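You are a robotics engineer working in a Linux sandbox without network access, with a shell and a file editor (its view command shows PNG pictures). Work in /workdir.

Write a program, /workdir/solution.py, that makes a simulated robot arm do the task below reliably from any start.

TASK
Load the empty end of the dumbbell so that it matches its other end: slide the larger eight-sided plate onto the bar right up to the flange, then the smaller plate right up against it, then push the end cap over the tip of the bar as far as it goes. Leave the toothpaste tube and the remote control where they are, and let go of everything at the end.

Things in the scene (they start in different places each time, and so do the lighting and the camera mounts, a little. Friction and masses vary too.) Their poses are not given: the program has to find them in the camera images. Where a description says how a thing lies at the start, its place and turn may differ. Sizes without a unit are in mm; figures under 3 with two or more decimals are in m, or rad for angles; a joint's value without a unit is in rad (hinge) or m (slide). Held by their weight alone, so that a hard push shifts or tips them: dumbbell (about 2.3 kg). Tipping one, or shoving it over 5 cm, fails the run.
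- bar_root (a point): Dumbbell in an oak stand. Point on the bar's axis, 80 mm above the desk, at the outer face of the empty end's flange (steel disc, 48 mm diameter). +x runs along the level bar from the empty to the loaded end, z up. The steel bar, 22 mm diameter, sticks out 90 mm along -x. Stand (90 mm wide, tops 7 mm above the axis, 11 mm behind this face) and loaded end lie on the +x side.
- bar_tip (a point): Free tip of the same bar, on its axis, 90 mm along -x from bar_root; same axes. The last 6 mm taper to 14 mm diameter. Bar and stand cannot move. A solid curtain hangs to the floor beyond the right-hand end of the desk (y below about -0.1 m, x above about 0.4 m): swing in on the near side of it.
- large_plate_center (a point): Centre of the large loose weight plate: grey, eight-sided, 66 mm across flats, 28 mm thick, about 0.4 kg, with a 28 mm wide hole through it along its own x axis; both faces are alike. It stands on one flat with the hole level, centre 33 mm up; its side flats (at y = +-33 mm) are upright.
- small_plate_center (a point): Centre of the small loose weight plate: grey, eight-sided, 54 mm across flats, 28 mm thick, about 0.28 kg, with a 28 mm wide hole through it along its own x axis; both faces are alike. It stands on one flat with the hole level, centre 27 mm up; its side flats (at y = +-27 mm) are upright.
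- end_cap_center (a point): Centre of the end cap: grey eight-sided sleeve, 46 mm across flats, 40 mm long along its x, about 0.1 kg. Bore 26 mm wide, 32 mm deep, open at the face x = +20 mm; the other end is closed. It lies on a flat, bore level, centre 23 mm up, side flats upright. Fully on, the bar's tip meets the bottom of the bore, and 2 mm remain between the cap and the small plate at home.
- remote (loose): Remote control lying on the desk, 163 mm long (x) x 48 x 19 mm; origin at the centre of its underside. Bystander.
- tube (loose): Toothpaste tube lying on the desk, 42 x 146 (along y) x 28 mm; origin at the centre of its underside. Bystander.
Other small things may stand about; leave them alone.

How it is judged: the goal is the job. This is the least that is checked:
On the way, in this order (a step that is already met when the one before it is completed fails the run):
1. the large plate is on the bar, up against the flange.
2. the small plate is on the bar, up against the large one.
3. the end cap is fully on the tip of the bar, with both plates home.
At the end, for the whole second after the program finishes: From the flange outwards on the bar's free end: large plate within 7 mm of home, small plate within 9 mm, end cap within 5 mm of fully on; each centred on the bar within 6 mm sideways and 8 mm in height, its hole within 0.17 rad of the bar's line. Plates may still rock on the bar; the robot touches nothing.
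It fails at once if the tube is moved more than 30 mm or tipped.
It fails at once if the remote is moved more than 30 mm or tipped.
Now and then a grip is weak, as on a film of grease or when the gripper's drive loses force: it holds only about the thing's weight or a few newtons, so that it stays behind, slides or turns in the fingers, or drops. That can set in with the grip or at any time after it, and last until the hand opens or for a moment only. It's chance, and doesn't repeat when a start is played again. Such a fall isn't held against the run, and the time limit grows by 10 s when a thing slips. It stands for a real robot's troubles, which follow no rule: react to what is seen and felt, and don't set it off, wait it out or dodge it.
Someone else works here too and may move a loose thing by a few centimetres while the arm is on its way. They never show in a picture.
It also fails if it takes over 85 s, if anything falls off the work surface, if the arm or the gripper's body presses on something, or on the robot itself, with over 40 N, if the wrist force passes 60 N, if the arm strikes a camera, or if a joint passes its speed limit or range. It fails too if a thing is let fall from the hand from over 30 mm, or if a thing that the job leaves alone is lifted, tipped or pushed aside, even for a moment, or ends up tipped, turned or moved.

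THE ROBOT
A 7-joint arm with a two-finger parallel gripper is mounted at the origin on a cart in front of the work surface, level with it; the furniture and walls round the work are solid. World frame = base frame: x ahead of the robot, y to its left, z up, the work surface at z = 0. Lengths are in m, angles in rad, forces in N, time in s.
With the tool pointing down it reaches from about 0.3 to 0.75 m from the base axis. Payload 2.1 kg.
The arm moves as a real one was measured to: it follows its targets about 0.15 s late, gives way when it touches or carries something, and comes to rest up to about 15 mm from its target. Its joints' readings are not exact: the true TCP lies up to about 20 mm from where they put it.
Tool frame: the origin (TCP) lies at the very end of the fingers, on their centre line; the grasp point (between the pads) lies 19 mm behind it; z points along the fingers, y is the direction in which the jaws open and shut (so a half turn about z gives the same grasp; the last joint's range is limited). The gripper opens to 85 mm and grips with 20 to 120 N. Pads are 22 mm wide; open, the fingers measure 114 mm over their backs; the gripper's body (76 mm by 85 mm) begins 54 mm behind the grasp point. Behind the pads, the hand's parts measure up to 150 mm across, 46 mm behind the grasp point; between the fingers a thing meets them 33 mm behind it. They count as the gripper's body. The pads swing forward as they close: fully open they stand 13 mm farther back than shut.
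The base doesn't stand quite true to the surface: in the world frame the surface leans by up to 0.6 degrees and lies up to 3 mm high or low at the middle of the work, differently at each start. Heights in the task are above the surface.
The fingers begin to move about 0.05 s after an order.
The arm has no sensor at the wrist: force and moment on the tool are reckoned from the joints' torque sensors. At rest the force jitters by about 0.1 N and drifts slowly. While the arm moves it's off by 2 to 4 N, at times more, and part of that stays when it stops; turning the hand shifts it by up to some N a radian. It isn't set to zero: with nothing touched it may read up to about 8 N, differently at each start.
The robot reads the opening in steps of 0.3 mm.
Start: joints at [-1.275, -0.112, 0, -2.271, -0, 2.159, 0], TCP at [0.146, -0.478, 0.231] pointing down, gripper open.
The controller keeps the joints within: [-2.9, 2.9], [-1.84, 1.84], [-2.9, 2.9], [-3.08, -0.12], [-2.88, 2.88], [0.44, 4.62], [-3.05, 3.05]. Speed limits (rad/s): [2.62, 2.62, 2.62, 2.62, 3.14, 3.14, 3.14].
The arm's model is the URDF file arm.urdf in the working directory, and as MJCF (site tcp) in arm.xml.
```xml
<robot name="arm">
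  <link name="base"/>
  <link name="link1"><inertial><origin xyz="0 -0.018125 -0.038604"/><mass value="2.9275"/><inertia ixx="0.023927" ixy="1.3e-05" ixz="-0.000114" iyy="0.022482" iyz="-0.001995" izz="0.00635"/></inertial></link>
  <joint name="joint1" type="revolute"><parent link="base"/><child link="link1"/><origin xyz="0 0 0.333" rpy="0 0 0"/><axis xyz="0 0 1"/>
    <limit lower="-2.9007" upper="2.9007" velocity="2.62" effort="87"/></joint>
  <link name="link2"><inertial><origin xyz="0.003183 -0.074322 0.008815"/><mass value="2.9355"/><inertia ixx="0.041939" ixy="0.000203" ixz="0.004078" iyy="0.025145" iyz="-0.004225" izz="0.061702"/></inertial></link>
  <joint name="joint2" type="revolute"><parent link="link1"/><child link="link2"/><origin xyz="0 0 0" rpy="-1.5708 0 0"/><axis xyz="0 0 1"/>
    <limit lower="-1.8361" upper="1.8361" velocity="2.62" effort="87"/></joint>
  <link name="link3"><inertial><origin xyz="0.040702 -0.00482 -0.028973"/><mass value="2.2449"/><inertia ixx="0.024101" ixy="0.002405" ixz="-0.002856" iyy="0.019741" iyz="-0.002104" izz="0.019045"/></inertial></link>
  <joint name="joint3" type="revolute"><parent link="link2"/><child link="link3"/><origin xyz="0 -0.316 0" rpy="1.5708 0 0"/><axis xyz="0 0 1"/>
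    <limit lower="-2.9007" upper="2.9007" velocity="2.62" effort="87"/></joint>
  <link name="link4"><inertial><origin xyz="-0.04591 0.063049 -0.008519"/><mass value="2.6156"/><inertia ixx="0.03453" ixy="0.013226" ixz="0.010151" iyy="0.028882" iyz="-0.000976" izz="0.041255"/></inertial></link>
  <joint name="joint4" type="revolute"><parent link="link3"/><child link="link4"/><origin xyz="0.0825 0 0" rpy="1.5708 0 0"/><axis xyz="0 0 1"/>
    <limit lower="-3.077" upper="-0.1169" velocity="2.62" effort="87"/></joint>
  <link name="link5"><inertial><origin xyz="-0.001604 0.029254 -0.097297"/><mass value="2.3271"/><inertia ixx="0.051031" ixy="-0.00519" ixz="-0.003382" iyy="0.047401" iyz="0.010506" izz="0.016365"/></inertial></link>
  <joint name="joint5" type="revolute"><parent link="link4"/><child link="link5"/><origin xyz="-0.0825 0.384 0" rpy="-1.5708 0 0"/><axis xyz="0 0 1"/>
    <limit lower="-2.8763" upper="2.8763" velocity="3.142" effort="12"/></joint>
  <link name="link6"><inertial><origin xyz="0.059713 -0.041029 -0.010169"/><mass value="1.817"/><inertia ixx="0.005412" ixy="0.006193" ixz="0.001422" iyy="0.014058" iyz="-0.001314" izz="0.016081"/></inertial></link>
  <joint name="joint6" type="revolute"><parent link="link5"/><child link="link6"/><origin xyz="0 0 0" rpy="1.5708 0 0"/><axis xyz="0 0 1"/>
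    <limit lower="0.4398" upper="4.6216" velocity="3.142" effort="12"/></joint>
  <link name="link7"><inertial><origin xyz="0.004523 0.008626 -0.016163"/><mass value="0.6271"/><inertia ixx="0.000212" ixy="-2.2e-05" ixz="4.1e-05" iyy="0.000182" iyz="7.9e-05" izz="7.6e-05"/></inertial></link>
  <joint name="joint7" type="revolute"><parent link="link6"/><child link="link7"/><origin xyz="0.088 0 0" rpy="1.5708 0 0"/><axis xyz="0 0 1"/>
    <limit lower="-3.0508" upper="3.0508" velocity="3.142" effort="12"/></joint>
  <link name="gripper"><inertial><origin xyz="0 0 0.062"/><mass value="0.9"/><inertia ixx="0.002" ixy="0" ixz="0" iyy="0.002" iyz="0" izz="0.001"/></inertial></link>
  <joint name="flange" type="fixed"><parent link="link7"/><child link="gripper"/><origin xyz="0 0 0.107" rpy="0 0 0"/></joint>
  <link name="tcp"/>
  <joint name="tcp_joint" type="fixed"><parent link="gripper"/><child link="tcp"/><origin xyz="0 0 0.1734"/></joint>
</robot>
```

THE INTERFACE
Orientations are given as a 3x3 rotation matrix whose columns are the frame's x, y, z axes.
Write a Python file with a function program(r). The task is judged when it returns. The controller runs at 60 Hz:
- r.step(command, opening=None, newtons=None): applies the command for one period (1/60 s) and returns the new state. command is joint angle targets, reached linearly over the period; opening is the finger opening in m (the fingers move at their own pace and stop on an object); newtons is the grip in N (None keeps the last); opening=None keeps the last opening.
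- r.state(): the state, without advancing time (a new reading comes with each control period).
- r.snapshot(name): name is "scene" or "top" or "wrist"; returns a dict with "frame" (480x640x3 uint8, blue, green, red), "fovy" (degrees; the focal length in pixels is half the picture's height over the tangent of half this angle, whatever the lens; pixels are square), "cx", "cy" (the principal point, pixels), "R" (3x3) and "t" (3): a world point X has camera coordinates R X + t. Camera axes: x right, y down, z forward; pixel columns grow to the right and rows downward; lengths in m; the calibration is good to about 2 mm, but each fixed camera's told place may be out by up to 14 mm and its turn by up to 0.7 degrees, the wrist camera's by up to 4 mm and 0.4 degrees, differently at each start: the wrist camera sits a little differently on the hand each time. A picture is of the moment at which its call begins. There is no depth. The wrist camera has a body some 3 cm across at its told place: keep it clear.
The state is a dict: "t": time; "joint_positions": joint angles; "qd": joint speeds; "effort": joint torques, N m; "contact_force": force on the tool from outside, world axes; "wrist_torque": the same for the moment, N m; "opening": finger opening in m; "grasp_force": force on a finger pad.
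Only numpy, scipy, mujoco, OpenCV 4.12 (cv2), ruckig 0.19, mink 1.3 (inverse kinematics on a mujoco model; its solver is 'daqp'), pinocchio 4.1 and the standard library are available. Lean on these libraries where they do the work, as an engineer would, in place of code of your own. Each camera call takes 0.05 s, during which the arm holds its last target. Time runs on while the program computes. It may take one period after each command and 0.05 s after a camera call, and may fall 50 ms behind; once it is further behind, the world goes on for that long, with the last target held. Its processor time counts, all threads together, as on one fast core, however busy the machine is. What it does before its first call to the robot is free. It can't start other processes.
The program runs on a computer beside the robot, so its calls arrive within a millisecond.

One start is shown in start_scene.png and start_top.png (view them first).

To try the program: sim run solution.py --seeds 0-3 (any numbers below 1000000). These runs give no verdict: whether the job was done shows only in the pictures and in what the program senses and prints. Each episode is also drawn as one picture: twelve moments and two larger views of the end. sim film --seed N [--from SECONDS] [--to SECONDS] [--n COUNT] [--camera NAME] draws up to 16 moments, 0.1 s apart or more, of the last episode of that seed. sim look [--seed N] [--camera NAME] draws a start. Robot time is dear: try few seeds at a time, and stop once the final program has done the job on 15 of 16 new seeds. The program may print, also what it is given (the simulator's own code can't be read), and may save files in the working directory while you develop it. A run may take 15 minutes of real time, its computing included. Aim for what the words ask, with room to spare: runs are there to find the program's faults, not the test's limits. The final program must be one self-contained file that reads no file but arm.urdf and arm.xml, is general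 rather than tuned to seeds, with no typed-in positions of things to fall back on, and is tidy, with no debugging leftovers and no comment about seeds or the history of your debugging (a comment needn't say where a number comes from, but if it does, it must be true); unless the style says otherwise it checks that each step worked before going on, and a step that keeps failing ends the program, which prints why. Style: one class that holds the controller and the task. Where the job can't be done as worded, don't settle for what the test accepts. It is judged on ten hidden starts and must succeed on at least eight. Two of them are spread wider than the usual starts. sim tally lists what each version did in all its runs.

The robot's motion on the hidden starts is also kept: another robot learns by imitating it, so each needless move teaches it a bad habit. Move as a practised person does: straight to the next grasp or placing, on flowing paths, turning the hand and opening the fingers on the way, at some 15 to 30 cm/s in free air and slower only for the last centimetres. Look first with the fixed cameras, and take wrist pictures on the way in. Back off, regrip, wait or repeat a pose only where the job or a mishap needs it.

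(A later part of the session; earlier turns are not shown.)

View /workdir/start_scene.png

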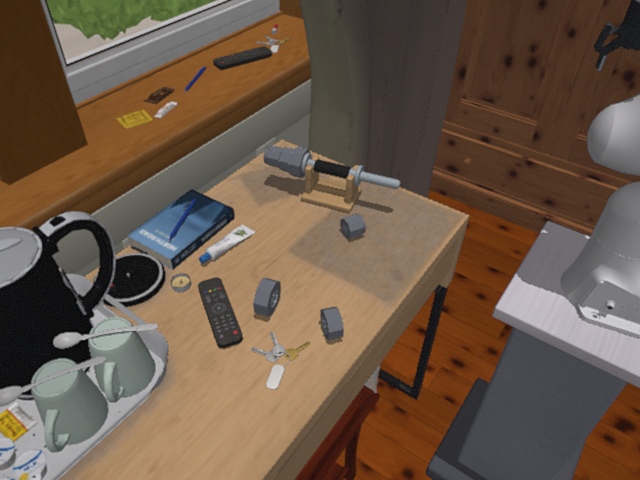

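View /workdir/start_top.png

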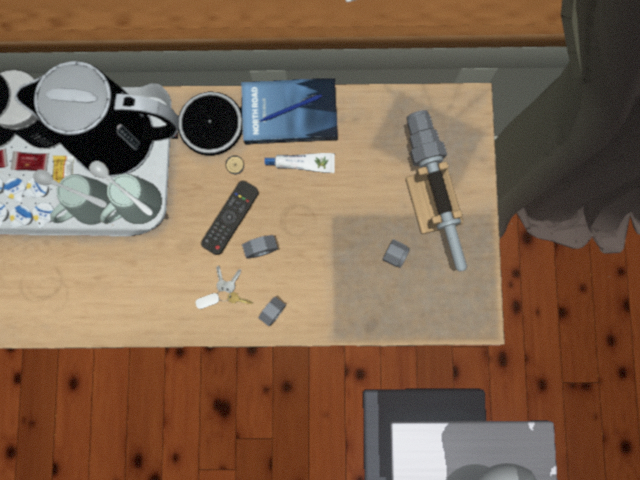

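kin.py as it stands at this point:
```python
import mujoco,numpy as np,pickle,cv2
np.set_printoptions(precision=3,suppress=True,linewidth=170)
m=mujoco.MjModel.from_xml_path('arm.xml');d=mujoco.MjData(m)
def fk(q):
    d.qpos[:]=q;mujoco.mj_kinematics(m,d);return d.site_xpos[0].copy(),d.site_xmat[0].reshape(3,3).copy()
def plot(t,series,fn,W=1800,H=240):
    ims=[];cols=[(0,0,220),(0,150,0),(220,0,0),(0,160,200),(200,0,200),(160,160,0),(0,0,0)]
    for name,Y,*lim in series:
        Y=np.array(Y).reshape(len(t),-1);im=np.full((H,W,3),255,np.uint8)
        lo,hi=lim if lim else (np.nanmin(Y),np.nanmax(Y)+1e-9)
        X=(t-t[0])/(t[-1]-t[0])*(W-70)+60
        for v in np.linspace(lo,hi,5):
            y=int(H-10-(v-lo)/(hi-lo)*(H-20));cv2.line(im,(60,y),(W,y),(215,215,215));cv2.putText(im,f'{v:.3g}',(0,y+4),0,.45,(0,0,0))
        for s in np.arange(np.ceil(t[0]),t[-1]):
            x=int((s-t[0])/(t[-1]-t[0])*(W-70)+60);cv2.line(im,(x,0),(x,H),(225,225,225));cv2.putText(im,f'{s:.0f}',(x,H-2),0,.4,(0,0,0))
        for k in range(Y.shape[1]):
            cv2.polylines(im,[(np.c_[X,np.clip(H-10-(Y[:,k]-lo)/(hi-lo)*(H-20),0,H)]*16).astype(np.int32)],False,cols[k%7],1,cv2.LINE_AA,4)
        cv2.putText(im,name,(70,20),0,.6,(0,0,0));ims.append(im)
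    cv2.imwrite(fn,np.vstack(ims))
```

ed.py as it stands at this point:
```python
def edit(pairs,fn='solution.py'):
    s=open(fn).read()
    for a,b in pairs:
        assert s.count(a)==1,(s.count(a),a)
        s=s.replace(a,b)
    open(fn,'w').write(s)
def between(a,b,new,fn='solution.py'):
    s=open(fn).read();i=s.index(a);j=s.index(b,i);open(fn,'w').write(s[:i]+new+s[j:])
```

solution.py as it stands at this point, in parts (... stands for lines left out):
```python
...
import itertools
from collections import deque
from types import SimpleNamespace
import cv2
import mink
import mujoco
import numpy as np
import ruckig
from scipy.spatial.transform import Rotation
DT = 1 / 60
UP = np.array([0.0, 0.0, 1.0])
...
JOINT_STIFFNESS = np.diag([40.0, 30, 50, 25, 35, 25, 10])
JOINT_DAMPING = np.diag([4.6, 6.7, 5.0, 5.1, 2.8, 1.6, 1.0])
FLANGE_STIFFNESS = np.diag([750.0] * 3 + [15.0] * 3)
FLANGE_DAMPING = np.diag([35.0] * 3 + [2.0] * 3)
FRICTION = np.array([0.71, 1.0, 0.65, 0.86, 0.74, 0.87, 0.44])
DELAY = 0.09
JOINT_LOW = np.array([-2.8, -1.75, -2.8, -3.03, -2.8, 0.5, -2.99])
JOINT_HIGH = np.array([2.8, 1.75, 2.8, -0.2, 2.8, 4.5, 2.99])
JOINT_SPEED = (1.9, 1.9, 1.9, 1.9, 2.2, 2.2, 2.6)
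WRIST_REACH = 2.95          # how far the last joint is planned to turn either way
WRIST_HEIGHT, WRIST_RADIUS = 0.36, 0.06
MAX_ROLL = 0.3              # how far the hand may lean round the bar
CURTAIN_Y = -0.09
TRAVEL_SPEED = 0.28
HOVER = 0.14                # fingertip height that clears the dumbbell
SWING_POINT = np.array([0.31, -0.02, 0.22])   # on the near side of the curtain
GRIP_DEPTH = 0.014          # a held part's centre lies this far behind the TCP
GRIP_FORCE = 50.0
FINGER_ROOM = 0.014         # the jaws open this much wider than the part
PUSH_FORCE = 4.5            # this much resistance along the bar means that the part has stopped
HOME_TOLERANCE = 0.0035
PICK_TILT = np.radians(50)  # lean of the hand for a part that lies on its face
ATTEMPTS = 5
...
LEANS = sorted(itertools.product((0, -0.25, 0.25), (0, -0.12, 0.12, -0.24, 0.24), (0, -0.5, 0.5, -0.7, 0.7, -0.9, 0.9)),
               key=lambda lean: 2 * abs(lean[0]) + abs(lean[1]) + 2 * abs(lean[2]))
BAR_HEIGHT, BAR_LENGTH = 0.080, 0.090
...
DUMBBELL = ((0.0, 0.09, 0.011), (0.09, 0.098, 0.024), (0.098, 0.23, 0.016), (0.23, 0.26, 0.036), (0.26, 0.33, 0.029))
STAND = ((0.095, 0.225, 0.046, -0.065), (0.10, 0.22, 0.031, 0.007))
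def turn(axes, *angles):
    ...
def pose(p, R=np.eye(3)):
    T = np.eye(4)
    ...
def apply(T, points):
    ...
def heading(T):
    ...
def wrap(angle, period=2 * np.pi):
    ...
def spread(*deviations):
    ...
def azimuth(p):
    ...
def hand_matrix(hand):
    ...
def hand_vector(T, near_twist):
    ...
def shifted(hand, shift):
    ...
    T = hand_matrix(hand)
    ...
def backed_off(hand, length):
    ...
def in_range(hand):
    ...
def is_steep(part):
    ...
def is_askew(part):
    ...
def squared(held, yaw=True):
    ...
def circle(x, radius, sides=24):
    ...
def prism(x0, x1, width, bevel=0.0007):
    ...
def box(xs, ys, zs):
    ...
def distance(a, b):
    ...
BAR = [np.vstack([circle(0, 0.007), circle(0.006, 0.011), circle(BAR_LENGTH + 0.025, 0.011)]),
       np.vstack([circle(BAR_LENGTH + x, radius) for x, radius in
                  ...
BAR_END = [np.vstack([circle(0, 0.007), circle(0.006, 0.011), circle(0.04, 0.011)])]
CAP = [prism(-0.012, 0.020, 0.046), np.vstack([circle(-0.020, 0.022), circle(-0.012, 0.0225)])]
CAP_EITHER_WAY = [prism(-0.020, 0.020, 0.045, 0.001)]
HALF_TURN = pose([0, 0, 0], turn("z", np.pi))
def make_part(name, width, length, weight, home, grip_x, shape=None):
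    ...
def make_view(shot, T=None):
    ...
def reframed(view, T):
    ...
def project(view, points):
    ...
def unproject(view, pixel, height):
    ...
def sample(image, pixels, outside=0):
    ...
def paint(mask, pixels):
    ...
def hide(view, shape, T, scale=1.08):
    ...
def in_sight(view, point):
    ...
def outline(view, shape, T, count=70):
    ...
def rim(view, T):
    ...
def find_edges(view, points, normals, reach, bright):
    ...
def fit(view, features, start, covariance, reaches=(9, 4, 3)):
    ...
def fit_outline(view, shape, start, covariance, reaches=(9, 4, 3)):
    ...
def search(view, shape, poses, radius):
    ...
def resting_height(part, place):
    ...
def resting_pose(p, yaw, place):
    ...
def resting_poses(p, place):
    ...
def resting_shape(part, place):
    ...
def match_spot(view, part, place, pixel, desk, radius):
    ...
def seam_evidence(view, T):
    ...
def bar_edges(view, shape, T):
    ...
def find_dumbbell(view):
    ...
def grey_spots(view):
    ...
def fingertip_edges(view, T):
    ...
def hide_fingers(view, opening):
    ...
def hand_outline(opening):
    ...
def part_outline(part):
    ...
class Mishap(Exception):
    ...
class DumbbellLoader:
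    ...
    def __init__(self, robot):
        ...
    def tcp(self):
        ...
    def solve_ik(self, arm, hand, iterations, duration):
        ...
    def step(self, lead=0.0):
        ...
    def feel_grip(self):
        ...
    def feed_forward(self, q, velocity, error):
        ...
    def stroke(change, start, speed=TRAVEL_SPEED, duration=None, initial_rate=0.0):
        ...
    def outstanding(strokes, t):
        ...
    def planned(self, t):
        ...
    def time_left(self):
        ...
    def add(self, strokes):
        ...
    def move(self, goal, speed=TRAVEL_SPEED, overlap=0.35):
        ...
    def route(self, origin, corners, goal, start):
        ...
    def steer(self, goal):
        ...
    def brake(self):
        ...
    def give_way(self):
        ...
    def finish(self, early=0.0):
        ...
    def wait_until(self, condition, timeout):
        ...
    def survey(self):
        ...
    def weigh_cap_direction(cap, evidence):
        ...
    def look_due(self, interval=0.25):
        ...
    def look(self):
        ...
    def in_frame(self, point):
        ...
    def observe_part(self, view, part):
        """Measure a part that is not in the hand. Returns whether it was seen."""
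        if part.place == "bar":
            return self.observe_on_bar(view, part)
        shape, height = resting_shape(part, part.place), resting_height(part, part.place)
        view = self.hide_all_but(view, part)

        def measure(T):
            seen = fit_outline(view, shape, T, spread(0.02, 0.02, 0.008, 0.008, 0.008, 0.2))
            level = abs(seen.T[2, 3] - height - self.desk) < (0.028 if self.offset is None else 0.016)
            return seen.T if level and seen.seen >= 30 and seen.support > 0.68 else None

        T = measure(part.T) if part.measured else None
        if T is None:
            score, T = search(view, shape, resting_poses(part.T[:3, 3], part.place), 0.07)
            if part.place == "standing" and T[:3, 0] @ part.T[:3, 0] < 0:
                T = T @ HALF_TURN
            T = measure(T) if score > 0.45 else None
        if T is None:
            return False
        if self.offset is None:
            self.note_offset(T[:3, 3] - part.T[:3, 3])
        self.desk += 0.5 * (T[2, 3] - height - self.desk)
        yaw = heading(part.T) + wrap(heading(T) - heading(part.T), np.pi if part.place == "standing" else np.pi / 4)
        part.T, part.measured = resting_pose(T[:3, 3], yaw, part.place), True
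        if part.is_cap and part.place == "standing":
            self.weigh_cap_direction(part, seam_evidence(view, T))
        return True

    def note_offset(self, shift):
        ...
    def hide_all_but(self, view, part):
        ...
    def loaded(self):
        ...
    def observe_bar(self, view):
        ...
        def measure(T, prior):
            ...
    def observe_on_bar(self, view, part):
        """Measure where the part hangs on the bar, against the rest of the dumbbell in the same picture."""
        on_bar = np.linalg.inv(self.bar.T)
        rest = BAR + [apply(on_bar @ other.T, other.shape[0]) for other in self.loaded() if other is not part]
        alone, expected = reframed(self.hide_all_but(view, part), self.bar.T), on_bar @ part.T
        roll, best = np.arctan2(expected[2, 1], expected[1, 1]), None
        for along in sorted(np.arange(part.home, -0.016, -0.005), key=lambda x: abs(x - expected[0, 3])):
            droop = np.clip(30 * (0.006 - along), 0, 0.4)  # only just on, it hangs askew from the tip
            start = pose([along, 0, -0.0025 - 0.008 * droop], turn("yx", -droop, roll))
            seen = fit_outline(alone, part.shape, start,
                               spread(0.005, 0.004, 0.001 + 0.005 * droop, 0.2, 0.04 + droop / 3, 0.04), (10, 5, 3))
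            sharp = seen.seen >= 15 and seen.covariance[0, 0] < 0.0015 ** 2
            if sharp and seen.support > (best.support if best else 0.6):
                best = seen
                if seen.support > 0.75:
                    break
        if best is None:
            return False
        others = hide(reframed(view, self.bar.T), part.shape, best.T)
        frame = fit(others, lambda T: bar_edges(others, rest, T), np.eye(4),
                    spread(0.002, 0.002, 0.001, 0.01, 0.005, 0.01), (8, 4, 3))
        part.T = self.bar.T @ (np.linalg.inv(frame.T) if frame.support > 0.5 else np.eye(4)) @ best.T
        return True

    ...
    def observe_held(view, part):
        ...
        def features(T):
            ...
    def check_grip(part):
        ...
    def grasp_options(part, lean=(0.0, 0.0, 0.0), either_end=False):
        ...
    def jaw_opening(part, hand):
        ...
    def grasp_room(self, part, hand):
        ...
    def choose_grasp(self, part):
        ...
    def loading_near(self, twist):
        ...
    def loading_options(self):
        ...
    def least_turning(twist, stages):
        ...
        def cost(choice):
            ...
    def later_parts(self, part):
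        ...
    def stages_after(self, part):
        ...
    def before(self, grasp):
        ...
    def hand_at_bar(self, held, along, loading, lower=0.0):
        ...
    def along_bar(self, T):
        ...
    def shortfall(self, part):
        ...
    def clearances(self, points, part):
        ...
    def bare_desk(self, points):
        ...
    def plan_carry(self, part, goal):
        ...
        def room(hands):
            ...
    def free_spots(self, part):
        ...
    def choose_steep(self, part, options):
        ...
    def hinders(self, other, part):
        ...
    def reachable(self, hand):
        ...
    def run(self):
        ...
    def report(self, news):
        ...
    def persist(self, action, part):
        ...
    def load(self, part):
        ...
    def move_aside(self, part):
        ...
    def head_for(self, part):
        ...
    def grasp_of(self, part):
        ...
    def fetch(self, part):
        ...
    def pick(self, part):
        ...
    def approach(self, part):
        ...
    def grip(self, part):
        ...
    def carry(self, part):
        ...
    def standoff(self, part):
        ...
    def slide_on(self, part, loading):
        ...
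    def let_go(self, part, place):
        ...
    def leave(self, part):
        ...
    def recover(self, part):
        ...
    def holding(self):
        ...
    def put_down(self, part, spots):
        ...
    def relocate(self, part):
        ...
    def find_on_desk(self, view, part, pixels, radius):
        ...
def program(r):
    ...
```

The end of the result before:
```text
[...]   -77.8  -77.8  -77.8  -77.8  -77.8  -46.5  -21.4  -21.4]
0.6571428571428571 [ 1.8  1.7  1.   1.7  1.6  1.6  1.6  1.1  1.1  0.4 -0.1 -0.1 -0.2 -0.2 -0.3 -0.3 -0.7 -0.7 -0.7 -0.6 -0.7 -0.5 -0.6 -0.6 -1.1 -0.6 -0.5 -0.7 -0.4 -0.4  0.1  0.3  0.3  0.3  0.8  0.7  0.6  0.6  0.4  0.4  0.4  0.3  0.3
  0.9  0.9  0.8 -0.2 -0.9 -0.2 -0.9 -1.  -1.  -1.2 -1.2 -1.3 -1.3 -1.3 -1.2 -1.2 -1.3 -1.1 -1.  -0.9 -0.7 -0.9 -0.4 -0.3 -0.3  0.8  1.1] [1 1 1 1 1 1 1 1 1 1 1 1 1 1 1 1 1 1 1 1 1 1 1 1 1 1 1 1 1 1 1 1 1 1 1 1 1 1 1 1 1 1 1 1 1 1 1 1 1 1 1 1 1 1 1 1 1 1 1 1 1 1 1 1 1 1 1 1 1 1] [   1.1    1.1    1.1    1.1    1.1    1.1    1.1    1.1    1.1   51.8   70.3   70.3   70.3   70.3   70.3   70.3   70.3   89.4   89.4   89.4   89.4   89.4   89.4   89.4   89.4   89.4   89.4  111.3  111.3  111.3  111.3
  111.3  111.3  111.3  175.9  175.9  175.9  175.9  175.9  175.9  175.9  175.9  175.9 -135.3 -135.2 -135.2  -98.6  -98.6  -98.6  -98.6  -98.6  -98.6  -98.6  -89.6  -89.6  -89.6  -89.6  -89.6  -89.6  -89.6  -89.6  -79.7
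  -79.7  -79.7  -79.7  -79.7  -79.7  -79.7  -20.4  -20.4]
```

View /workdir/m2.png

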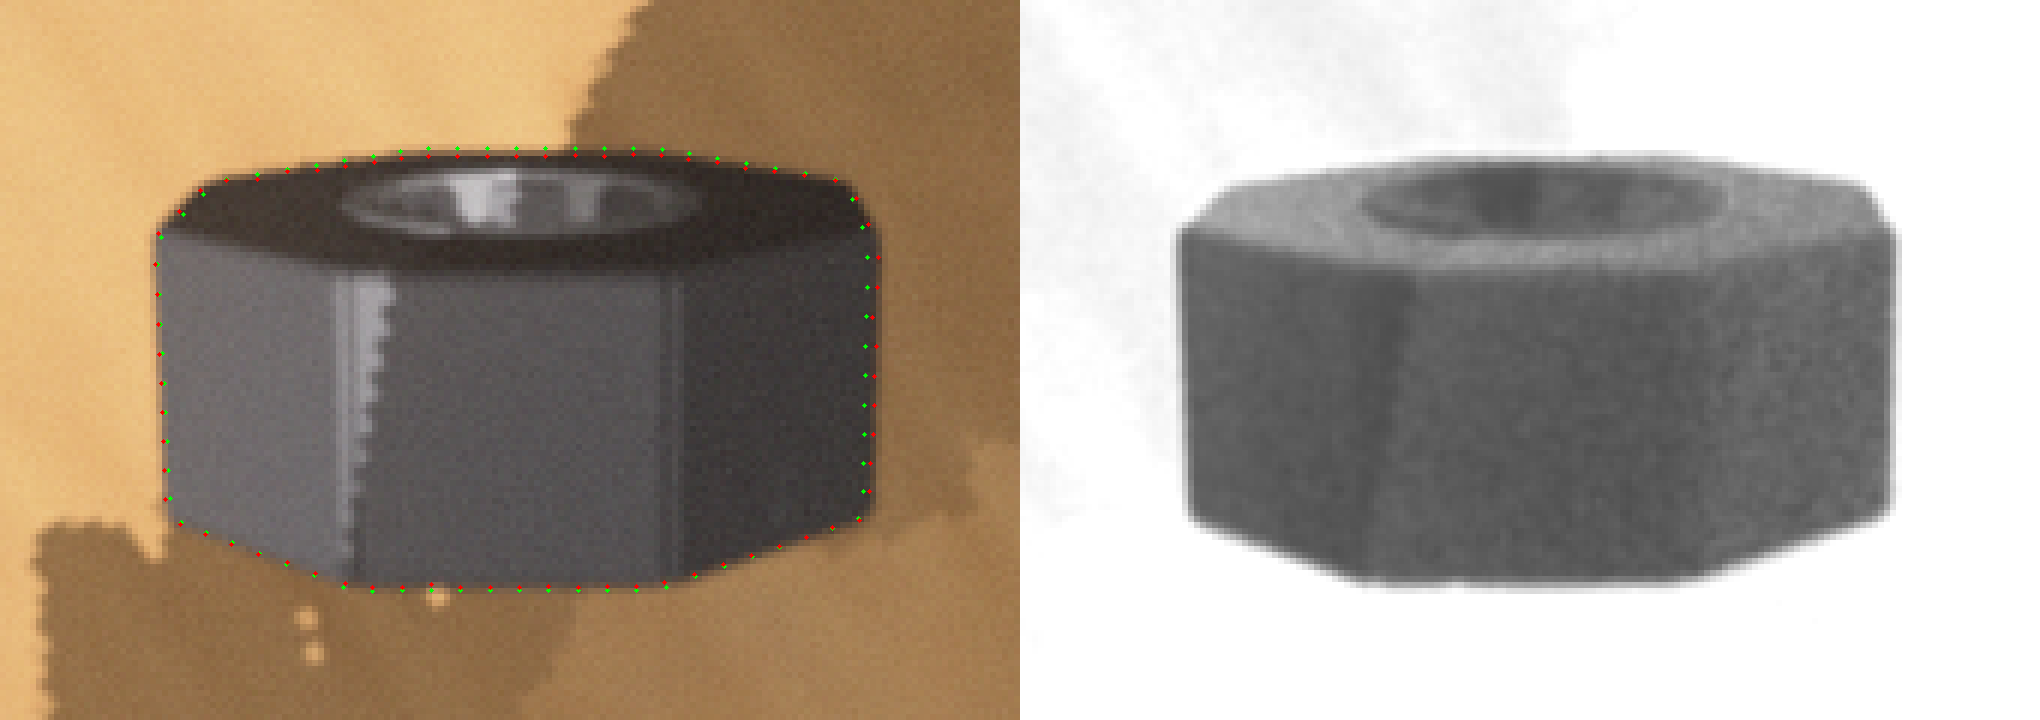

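```bash
cd /workdir && cat > t23.py <<'E'
from kin import *
from solution import *
import solution,re
np.set_printoptions(precision=1,suppress=True,linewidth=220)
for seed in (15,11,3,7,14,18,23,13):
    log,pics,ev=pickle.load(open(f'data/r_{seed}.pkl','rb'))
    class F:
        def state(s): return pics[2]['state']
    L=DumbbellLoader(F())
    w=make_view(pics[2]['shot']);w=reframed(w,L.tcp());w.warmth=(w.image[...,2]-w.image[...,0])/400
    pads=fit(w,lambda T:fingertip_edges(w,T),np.eye(4),spread(.004,.004,.004,.003,.003,.003),(20,8,4,3));cam=w.T@pads.T
    part=None;rows=[]
    for e in ev:
        if '== fetch' in e or '== grip' in e: pass
        if ' part True' in e:
            i=int(re.search(r'#(\d+)',e).group(1));n=[float(x) for x in re.findall(r'-?\d+\.\d*',e)]
            rows.append((i,pose(np.array(n[1:4])/1000,turn('z',n[4]/57.3))))
        if '== grip' in e:
            part=[p for p in L.parts if p.name in e][0];out=[]
            for tilt in (.008,.03):
                r=[]
                for i,T in rows[-5:]:
                    L.state=pics[i]['state'];v=make_view(pics[i]['shot'],cam);hide_fingers(v,L.state['opening']);v.T=cam@np.linalg.inv(L.tcp())
                    s=fit_outline(v,part.shape,T,spread(.02,.02,.008,tilt,tilt,.2));r.append((s.support,s.T[2,3]*1000-part.width*500,*(s.T[:2,2]*57.3),*(s.T[:2,3]-T[:2,3])*1000))
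                r=np.array(r);out.append(f"sup {(r[:,0]*100).astype(int)} z {r[:,1]} tilt {r[-1,2:4]} dxy {r[-1,4:]}")
            if rows: print(seed,part.name[:5],*out,sep=' | ')
            rows=[]
E
python t23.py; python show.py 15 e | grep "held\|rel" | cut -c1-120 | head -40
```

```text
15 | large | sup [75 65 65 70 70] z [-13.5  -2.1  -0.6   1.1  -3.4] tilt [-0.4 -0.6] dxy [0.2 0.1] | sup [ 98 100 100  98  98] z [-2.   2.1  2.3  4.3  0.6] tilt [-2.2 -1.9] dxy [-1.  -0.5]
15 | small | sup [84 88 97 97 88] z [-6.  -2.4 -1.8 -2.1 -2.1] tilt [-0.5 -0.4] dxy [ 0.  -0.1] | sup [ 87 100 100 100  98] z [-5.   0.2  0.8 -0.2 -0.2] tilt [-2.1 -1.2] dxy [-0.5 -0.4]
15 | end c | sup [ 68 100  97] z [-3.4  1.8  0.7] tilt [ 0. -0.] dxy [-0.  0.] | sup [ 95 100  95] z [-5.1  1.2  0.7] tilt [ 0.1 -0.4] dxy [0.  0.1]
11 | end c | sup [88 67 88 82 77] z [  1.6 -12.3  -5.   -0.6   0.6] tilt [-0.   0.1] dxy [-0. -0.] | sup [88 68 86 81 72] z [  1.1 -12.9  -3.9   0.4   1.1] tilt [-0.2  0.7] dxy [-0.1  0.2]
11 | large | sup [ 80  82  98 100  97] z [-11.    2.3   4.4   3.6   3.3] tilt [-0.3  0.3] dxy [ 0.1 -0. ] | sup [ 92  85  98 100  98] z [-9.1  2.4  4.1  2.9  2.9] tilt [-1.2  0.3] dxy [0.1 0.2]
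11 | large | sup [ 91  98 100 100 100] z [5.7 6.4 6.3 4.  3.1] tilt [-0.4  0.2] dxy [ 0. -0.] | sup [ 92  98 100 100 100] z [5.1 6.  5.2 3.  2.7] tilt [-0.8  0.2] dxy [-0.1  0.1]
11 | small | sup [ 84 100  95] z [2.2 4.1 2.9] tilt [-0.4  0. ] dxy [ 0. -0.] | sup [ 98 100 100] z [-0.5  2.8  2. ] tilt [-1.4  0.1] dxy [-0.3 -0. ]
11 | end c | sup [100 100 100 100  97] z [1.6 2.5 3.2 2.3 1.9] tilt [-0.1  0. ] dxy [ 0. -0.] | sup [100 100 100 100  97] z [1.7 1.  2.7 1.7 1.3] tilt [-0.8  0.1] dxy [-0.3 -0.1]
11 | end c | sup [61] z [61.8] tilt [-0. -0.] dxy [ 2.5 -2.7] | sup [61] z [61.7] tilt [-0.4 -0.1] dxy [ 2.6 -2.7]
3 | large | sup [88 85 84 74 74] z [2.9 3.2 3.1 4.2 4.9] tilt [-0.8 -0.2] dxy [-0.1  0. ] | sup [100 100  98 100 100] z [6.  6.6 6.8 6.9 6.9] tilt [-2.7  0.5] dxy [-0.9 -0.1]
3 | small | sup [97 88 90 77] z [ 2.5 -1.6  1.1  3. ] tilt [-0.6  0.3] dxy [-0.  0.] | sup [ 98 100 100 100] z [2.7 1.7 4.2 4.9] tilt [-2.4  0.9] dxy [-0.6  0.4]
3 | end c | sup [ 97 100  97  97 100] z [-5.  -2.4  1.9  1.3  1.6] tilt [-0. -0.] dxy [0. 0.] | sup [100 100  95  97 100] z [-5.3 -2.6  2.2  1.3  1.5] tilt [-0.2 -0.2] dxy [ 0. -0.]
7 | large | sup [ 92  98  90 100  95] z [8.8 5.4 5.6 5.6 7.1] tilt [-0.7  0.6] dxy [-0.1  0. ] | sup [100 100 100 100 100] z [8.8 7.2 8.7 7.9 8.4] tilt [-2.   0.9] dxy [-0.3  0.5]
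7 | small | sup [ 97  98 100 100  98] z [ 4.7  8.4  9.   9.4 10. ] tilt [-0.2 -0.3] dxy [ 0. -0.] | sup [ 97 100 100  98 100] z [4.8 8.4 8.7 9.3 9.7] tilt [-0.8 -0.6] dxy [ 0.  -0.1]
7 | end c | sup [100 100 100 100  97] z [2.1 1.8 3.  4.3 5. ] tilt [-0.  -0.2] dxy [-0.  0.] | sup [100 100 100 100 100] z [2.3 1.9 4.3 5.4 5.9] tilt [-0.6 -1.3] dxy [-0.  -0.3]
14 | large | sup [100 100 100 100  98] z [5.  6.1 6.3 6.1 6.6] tilt [-0.1  0.3] dxy [-0.  0.] | sup [100 100 100 100 100] z [5.  6.5 6.9 6.7 7.1] tilt [-1.   0.5] dxy [0.1 0.2]
14 | small | sup [100 100 100 100] z [3.7 5.9 5.6 5.9] tilt [-0.1 -0.1] dxy [-0.1 -0. ] | sup [100 100 100 100] z [3.7 5.6 5.7 6. ] tilt [-0.3 -0.2] dxy [-0. -0.]
14 | end c | sup [ 89 100  97  97 100] z [9.4 6.7 7.6 7.9 7.5] tilt [-0.1  0. ] dxy [ 0. -0.] | sup [100 100  97  97 100] z [7.4 5.9 6.8 7.2 7.1] tilt [-0.9  0. ] dxy [-0.1  0.1]
18 | large | sup [100 100 100  95  88] z [4.1 1.6 6.8 8.  9. ] tilt [-0.5  0.7] dxy [0. 0.] | sup [100 100 100 100 100] z [ 5.   2.5  8.8  9.7 10. ] tilt [-1.8  1.1] dxy [-0.1  0.5]
18 | small | sup [ 97 100  98  98] z [0.9 6.6 9.1 8.8] tilt [-0.5 -0.3] dxy [0. 0.] | sup [100 100 100 100] z [1.1 5.2 8.1 8. ] tilt [-1.5 -0.4] dxy [-0.2 -0.1]
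18 | end c | sup [ 89  95 100 100  95] z [4.6 6.1 1.4 2.2 3.4] tilt [-0.2  0.1] dxy [-0.  -0.1] | sup [100  95 100 100  97] z [3.1 5.8 3.1 3.2 4.2] tilt [-1.2  0.7] dxy [-0.4  0.1]
23 | large | sup [ 95 100  98  95] z [ 9.4 11.2 11.8 11.8] tilt [-0.7  0.1] dxy [-0.1 -0. ] | sup [100 100 100 100] z [ 9.4  9.3 10.4 10.7] tilt [-1.6  0.3] dxy [-0.4  0.1]
23 | small | sup [100 100  98  98  98] z [4.6 6.6 6.9 7.6 8.7] tilt [-0.4 -0.3] dxy [-0. -0.] | sup [100 100 100  98 100] z [5.1 8.2 8.  8.4 9.1] tilt [-1.5 -0.1] dxy [-0.1 -0.2]
23 | end c | sup [100  97  97] z [4.8 6.9 7.7] tilt [-0.1 -0. ] dxy [-0.  0.] | sup [100  97 100] z [4.5 6.5 7.3] tilt [-0.5 -0.4] dxy [-0.2  0.1]
13 | large | sup [100 100 100 100  98] z [4.  7.1 8.3 7.8 7.9] tilt [-0.7  0. ] dxy [0. 0.] | sup [100 100 100 100 100] z [4.1 5.7 7.  6.8 7. ] tilt [-1.5 -0.2] dxy [-0.3  0.1]
13 | small | sup [100 100 100 100  98] z [-1.8  3.9  4.6  5.1  6.4] tilt [-0.5 -0.3] dxy [0. 0.] | sup [100 100 100 100  98] z [-1.1  5.   6.3  6.9  7.2] tilt [-1.4 -0.4] dxy [-0.2 -0.1]
13 | end c | sup [100 100 100 100 100] z [2.6 4.1 4.4 5.  6. ] tilt [-0.2 -0.1] dxy [-0.1 -0.1] | sup [100 100 100 100 100] z [3.  5.  5.6 5.9 6.7] tilt [-1.3 -0.3] dxy [-0.4 -0.2]
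13 | end c | sup [100 100  97  97  97] z [5.2 3.3 4.1 4.6 4.9] tilt [-0.1 -0.1] dxy [-0.  -0.1] | sup [100 100  97 100  97] z [5.1 3.8 5.  5.4 5.4] tilt [-0.9 -0.2] dxy [-0.2 -0.2]
13 | end c | sup [100 100 100 100  97] z [4.7 5.3 6.1 6.  6.2] tilt [-0.  0.] dxy [ 0. -0.] | sup [100 100 100 100 100] z [4.8 4.7 6.  5.8 6.1] tilt [-0.5  0. ] dxy [0.1 0. ]
8.40 #22 held True [ -2.6   0.4 -19.7] [ 0.2  1.6 -0.4] sup 0.81/99 6ms
8.72 #23 held True [ -2.6   0.4 -19.8] [ 0.2  1.7 -0.4] sup 0.88/99 4ms
9.03 #24 held True [ -2.6   0.3 -19.8] [ 0.2  1.6 -0.4] sup 0.82/99 7ms
9.35 #25 held True [ -2.6   0.3 -19.8] [ 0.2  1.4 -0.4] sup 0.78/99 7ms
9.67 #26 held True [ -2.5   0.3 -19.8] [ 0.3  1.4 -0.3] sup 0.74/99 6ms
9.95 #27 held True [ -2.5   0.3 -19.8] [ 0.3  1.5 -0.2] sup 0.75/99 6ms
9.95 #27 bar False [463.9  39.9  68.2] [ 1.2 -0.   0. ]  0ms rel [-52.6 106.5  -0.3]
10.17 #28 held True [ -2.5   0.3 -19.9] [ 0.2  1.5 -0.1] sup 0.81/99 8ms
10.17 #28 bar True [453.2  29.   81. ] [ 2.1 -0.   0. ] sup 0.93/27 8ms rel [-39.9  81.3 -13. ]
10.38 #29 held True [ -2.5   0.4 -19.9] [ 0.2  1.5 -0.1] sup 0.80/99 4ms
10.38 #29 bar True [449.   25.5  75.5] [ 0.8 -0.   0. ] sup 0.69/35 16ms rel [-37.1  46.5  -6.9]
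10.60 #30 held True [ -2.5   0.4 -19.8] [ 0.3  1.5 -0.4] sup 0.82/99 6ms
10.60 #30 bar True [450.5  31.2  84.4] [ 1.  -0.1  0. ] sup 0.90/29 16ms rel [-45.5   3.1  -7.3]
10.82 #31 held True [ -2.5   0.4 -19.8] [ 0.3  1.5 -0.5] sup 0.80/99 8ms
10.82 #31 bar True [451.5  32.   83.6] [ 1.1 -0.1  0. ] sup 0.96/28 8ms rel [-45.3  -4.8  -8.4]
11.03 #32 held True [ -2.5   0.4 -19.8] [ 0.3  1.4 -0.6] sup 0.81/100 4ms
11.03 #32 bar True [451.2  31.6  83.2] [ 1.2 -0.1 -0. ] sup 1.00/39 8ms rel [-30.6  -0.5   1. ]
11.52 #33 bar True [453.   30.9  83.3] [ 1.2 -0.2 -0. ] sup 1.00/45 8ms rel [-6.2  1.7  0.6]
11.88 #34 bar True [453.3  30.   83.5] [ 1.2 -0.2  0. ] sup 0.76/38 6ms rel [31.5  1.3  0.4]
16.38 #42 held True [ -2.2   0.4 -17.4] [ 0.1  0.7 -0.5] sup 0.82/102 9ms
16.70 #43 held True [ -2.1   0.3 -17.5] [-0.1  0.8 -0.5] sup 0.83/102 12ms
17.02 #44 held True [ -2.1   0.4 -17.4] [ 0.1  0.7 -0.6] sup 0.80/102 10ms
17.33 #45 held True [ -2.    0.4 -17.4] [ 0.2  0.7 -0.6] sup 0.81/102 8ms
17.60 #46 held True [ -2.    0.4 -17.5] [ 0.2  0.7 -0.5] sup 0.81/102 9ms
17.60 #46 bar True [451.6  29.7  80.5] [ 1.2 -0.3  0. ] sup 1.00/18 12ms rel [-17.   92.4   2.5]
17.82 #47 held True [ -2.    0.4 -17.6] [ 0.3  0.7 -0.6] sup 0.81/102 9ms
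17.82 #47 bar True [452.1  30.   80.5] [ 1.2 -0.3  0. ] sup 0.87/15 16ms rel [-45.5  79.2   1.9]
18.03 #48 held True [ -2.    0.4 -17.5] [ 0.3  0.7 -0.7] sup 0.87/102 8ms
18.03 #48 bar True [452.1  30.4  80.5] [ 1.4 -0.3  0. ] sup 0.88/24 12ms rel [-50.6  47.3  -1. ]
18.25 #49 held True [ -2.    0.4 -17.4] [ 0.2  0.8 -0.8] sup 0.82/102 10ms
18.25 #49 bar True [451.   30.6  82.3] [ 1.4 -0.3  0. ] sup 0.89/28 12ms rel [-49.5  17.6  -2.6]
18.47 #50 held True [ -2.    0.4 -17.5] [ 0.2  0.7 -1. ] sup 0.81/102 11ms
18.47 #50 bar True [451.5  31.3  82.8] [ 1.3 -0.3  0. ] sup 1.00/28 12ms rel [-45.2  -0.4  -2. ]
18.68 #51 held True [ -2.    0.5 -17.5] [ 0.2  0.7 -1.1] sup 0.83/102 12ms
18.68 #51 bar True [451.4  31.2  82.8] [ 1.3 -0.3  0. ] sup 0.94/32 8ms rel [-33.7  -0.2   0.4]
18.90 #52 held True [ -2.    0.4 -17.5] [ 0.2  0.7 -1.1] sup 0.73/102 10ms
18.90 #52 bar True [451.6  30.9  82.7] [ 1.3 -0.3  0. ] sup 1.00/28 12ms rel [-21.3   0.6   0.6]
19.27 #53 bar True [451.6  30.4  82.9] [ 1.2 -0.3  0. ] sup 1.00/20 7ms rel [-1.2  1.3  0.1]
23.77 #60 held True [  2.2   0.4 -16.8] [-0.  -0.   0.1] sup 0.78/45 8ms
24.08 #61 held True [  2.3   0.4 -16.7] [-0.  -0.3 -0.1] sup 0.73/45 6ms
```

```bash
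cd /workdir && python - <<'E'
from ed import *
edit([("spread(0.02, 0.02, 0.008, 0.008, 0.008, 0.2))","spread(0.02, 0.02, 0.008, 0.03, 0.03, 0.2))"),
("(0.028 if self.offset is None else 0.016)","(0.028 if self.offset is None else 0.02)"),
("""        self.desk += 0.5 * (T[2, 3] - height - self.desk)
""","""        self.desk += 0.5 * (T[2, 3] - height - self.desk)
        if self.bar.seen_from is None:
            self.note_offset((self.desk - self.offset[2]) * UP)
"""),
])
E
cat > t24.py <<'E'
from kin import *
from solution import *
import solution,re
np.set_printoptions(precision=1,suppress=True,linewidth=220)
f0=solution.fit;sup=[];alt=[None]
def f1(view,feat,start,cov,*a,**k):
    if alt[0] is not None and np.allclose(start,np.eye(4)): cov=alt[0]
    r=f0(view,feat,start,cov,*a,**k);sup.append(r);return r
solution.fit=f1
for seed in (15,11,3,7,14,18,23,13,5,6,9,10,20):
    log,pics,ev=pickle.load(open(f'data/r_{seed}.pkl','rb'))
    class F:
        def state(s): return pics[2]['state']
    L=DumbbellLoader(F());L.offset=np.zeros(3)
    w=make_view(pics[2]['shot']);w=reframed(w,L.tcp());w.warmth=(w.image[...,2]-w.image[...,0])/400
    pads=fit(w,lambda T:fingertip_edges(w,T),np.eye(4),spread(.004,.004,.004,.003,.003,.003),(20,8,4,3));cam=w.T@pads.T
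    for p in L.parts: p.T=pose([0,1,0])
    part=None;line=''
    for e in ev:
        n=[float(x) for x in re.findall(r'-?\d+\.\d*',e)]
        if ' bar True' in e: L.bar.T=pose(np.array(n[1:4])/1000,turn('zy',n[4]/57.3,n[5]/57.3))
        if '== leave' in e: part=[p for p in L.parts if p.name in e][0];roll=n[5]/57.3
        if 'on_bar' in e and part:
            i=int(re.search(r'#(\d+)',e).group(1));L.state=pics[i]['state'];v=make_view(pics[i]['shot'],cam);hide_fingers(v,L.state['opening']);v.T=cam@np.linalg.inv(L.tcp())
            part.place='bar'
            for o in L.loaded(): o.T=L.bar.T@pose([o.home,0,-.003],turn('x',-roll))
            for a in (None,spread(.003,.004,.003,.05,.02,.02)):
                alt[0]=a;part.T=L.bar.T@pose([part.home,0,-.002],turn('x',-roll));sup.clear();ok=L.observe_on_bar(v,part)
                line+=f" {len(sup)}:{max(s.support for s in sup[:-1]):.2f}/{sup[-1].support:.2f} {1000*L.shortfall(part):4.1f}"
            line+=' |';part=None
    alt[0]=None
    print(f'{seed:2}',line)
E
python t24.py
```

```text
15  20:0.74/0.85  0.6 20:0.74/0.95  0.2 | 14:0.70/0.91 -0.2 14:0.70/0.91 -0.3 | 2:1.00/1.00  1.2 2:1.00/1.00  1.2 |
11  2:0.79/0.54  1.4 2:0.79/0.82 -0.4 | 2:0.90/0.76  0.5 2:0.90/0.91  0.3 | 2:0.97/0.86  0.6 2:0.97/0.89  0.6 |
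 3  2:1.00/0.92  0.2 2:1.00/0.97 -0.2 | 2:0.97/0.94  0.5 2:0.97/0.94  0.6 | 2:1.00/0.96  0.9 2:1.00/1.00  0.9 |
 7  2:1.00/0.92  0.4 2:1.00/0.97 -0.0 | 2:0.97/0.94  0.8 2:0.97/1.00  0.8 | 2:1.00/0.63  0.9 2:1.00/0.85  1.1 |
14  2:0.88/0.83  0.4 2:0.88/0.97 -1.0 | 2:0.83/0.76 -0.1 2:0.83/0.97 -0.2 | 2:0.86/0.79  0.4 2:0.86/0.90  0.3 |
18  2:0.95/0.73  0.7 2:0.95/0.94 -0.8 | 2:0.96/0.88 -0.0 2:0.96/0.91 -0.2 | 2:1.00/0.64  1.1 2:1.00/0.82  1.2 |
23  2:0.95/0.88  0.7 2:0.95/0.90 -0.3 | 2:0.96/1.00  0.2 2:0.96/1.00  0.2 | 2:0.90/0.97  0.7 2:0.90/0.97  0.7 |
13  2:0.95/0.83  0.9 2:0.95/0.88  0.1 | 2:0.86/0.83  0.5 2:0.86/0.97  0.2 | 2:1.00/0.96  0.1 2:1.00/0.96  0.1 |
 5  20:0.67/0.95  0.4 20:0.67/1.00  0.1 | 2:0.96/0.91  0.1 2:0.96/0.97  0.0 | 2:1.00/0.89  0.7 2:1.00/0.93  0.7 |
 6  2:0.93/0.89 -0.0 2:0.93/1.00 -1.0 | 2:0.90/0.73  0.2 2:0.90/0.88  0.2 | 2:1.00/0.55  1.2 2:1.00/0.62  1.3 |
 9  2:1.00/0.97  0.3 2:1.00/0.97  0.1 | 2:0.97/0.97 -0.2 2:0.97/0.97 -0.3 | 2:1.00/1.00  1.3 2:1.00/1.00  1.3 |
10  2:0.98/0.89  0.4 2:0.98/0.91 -0.6 | 2:0.93/0.79  0.2 2:0.93/0.97 -0.1 |
20  2:0.95/0.80  1.0 2:0.95/0.91  0.1 | 2:0.82/0.75  0.4 2:0.82/0.82  0.1 | 2:1.00/0.71  1.1 2:1.00/0.93  1.2 |
```

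```bash
cd /workdir && python - <<'E'
from ed import *
edit([("spread(0.002, 0.002, 0.001, 0.01, 0.005, 0.01)","spread(0.003, 0.004, 0.003, 0.05, 0.02, 0.02)")])
E
cp solution.py v5.py; cat > ends.py <<'E'
import sys,glob,os,cv2,numpy as np
rows=[]
for s in sys.argv[1:]:
    f=max(glob.glob(f'pics/film_*_{s}.png'),key=os.path.getmtime);im=cv2.imread(f)
    r=np.hstack([cv2.resize(im[:225,:300],(600,450)),im[675:1125]]);cv2.putText(r,s,(10,60),0,1.2,(255,255,0),3);rows.append(r)
cv2.imwrite('f.png',np.vstack(rows))
E
sim run solution.py --seeds 100-103 | grep -v drawn; python ends.py 100 101 102 103
```

View /workdir/f.png

```text
seed 100: ran (1.45 s)
  peaks (forces smoothed over 0.04 s; joint_speed as a share of its limit): {'wrist_N': 0.04, 'joint_speed': 0.0}
  printed:
    Stopped: the dumbbell is not to be seen
seed 101: ran (23.99 s, 0.21 s of it while the program computed)
  peaks (forces smoothed over 0.04 s; joint_speed as a share of its limit): {'wrist_N': 9.96, 'joint_speed': 0.4}
  printed:
    10.1 s: the large plate is home, seen 0.1 mm from its place
    16.8 s: the small plate is home, seen 0.0 mm from its place
    22.6 s: the end cap is home, seen 0.9 mm from its place
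seed 102: ran (26.03 s, 0.23 s of it while the program computed)
  peaks (forces smoothed over 0.04 s; joint_speed as a share of its limit): {'wrist_N': 9.0, 'joint_speed': 0.65}; upsets: ['large_plate was moved 26 mm at 3.4 s']
  printed:
    11.0 s: the large plate is home, seen 0.1 mm from its place
    18.1 s: the small plate is home, seen 0.5 mm from its place
    24.6 s: the end cap is home, seen 0.8 mm from its place
seed 103: ran (23.92 s, 0.23 s of it while the program computed)
  peaks (forces smoothed over 0.04 s; joint_speed as a share of its limit): {'wrist_N': 10.42, 'joint_speed': 0.69}; upsets: ['large_plate was moved 18 mm at 2.9 s']
  printed:
    9.1 s: the large plate is home, seen 0.4 mm from its place
    15.8 s: the small plate is home, seen 0.1 mm from its place
    22.5 s: the end cap is home, seen 1.2 mm from its place
4 run
Traceback (most recent call last):
  File "/workdir/ends.py", line 4, in <module>
    f=max(glob.glob(f'pics/film_*_{s}.png'),key=os.path.getmtime);im=cv2.imread(f)
ValueError: max() iterable argument is empty
```

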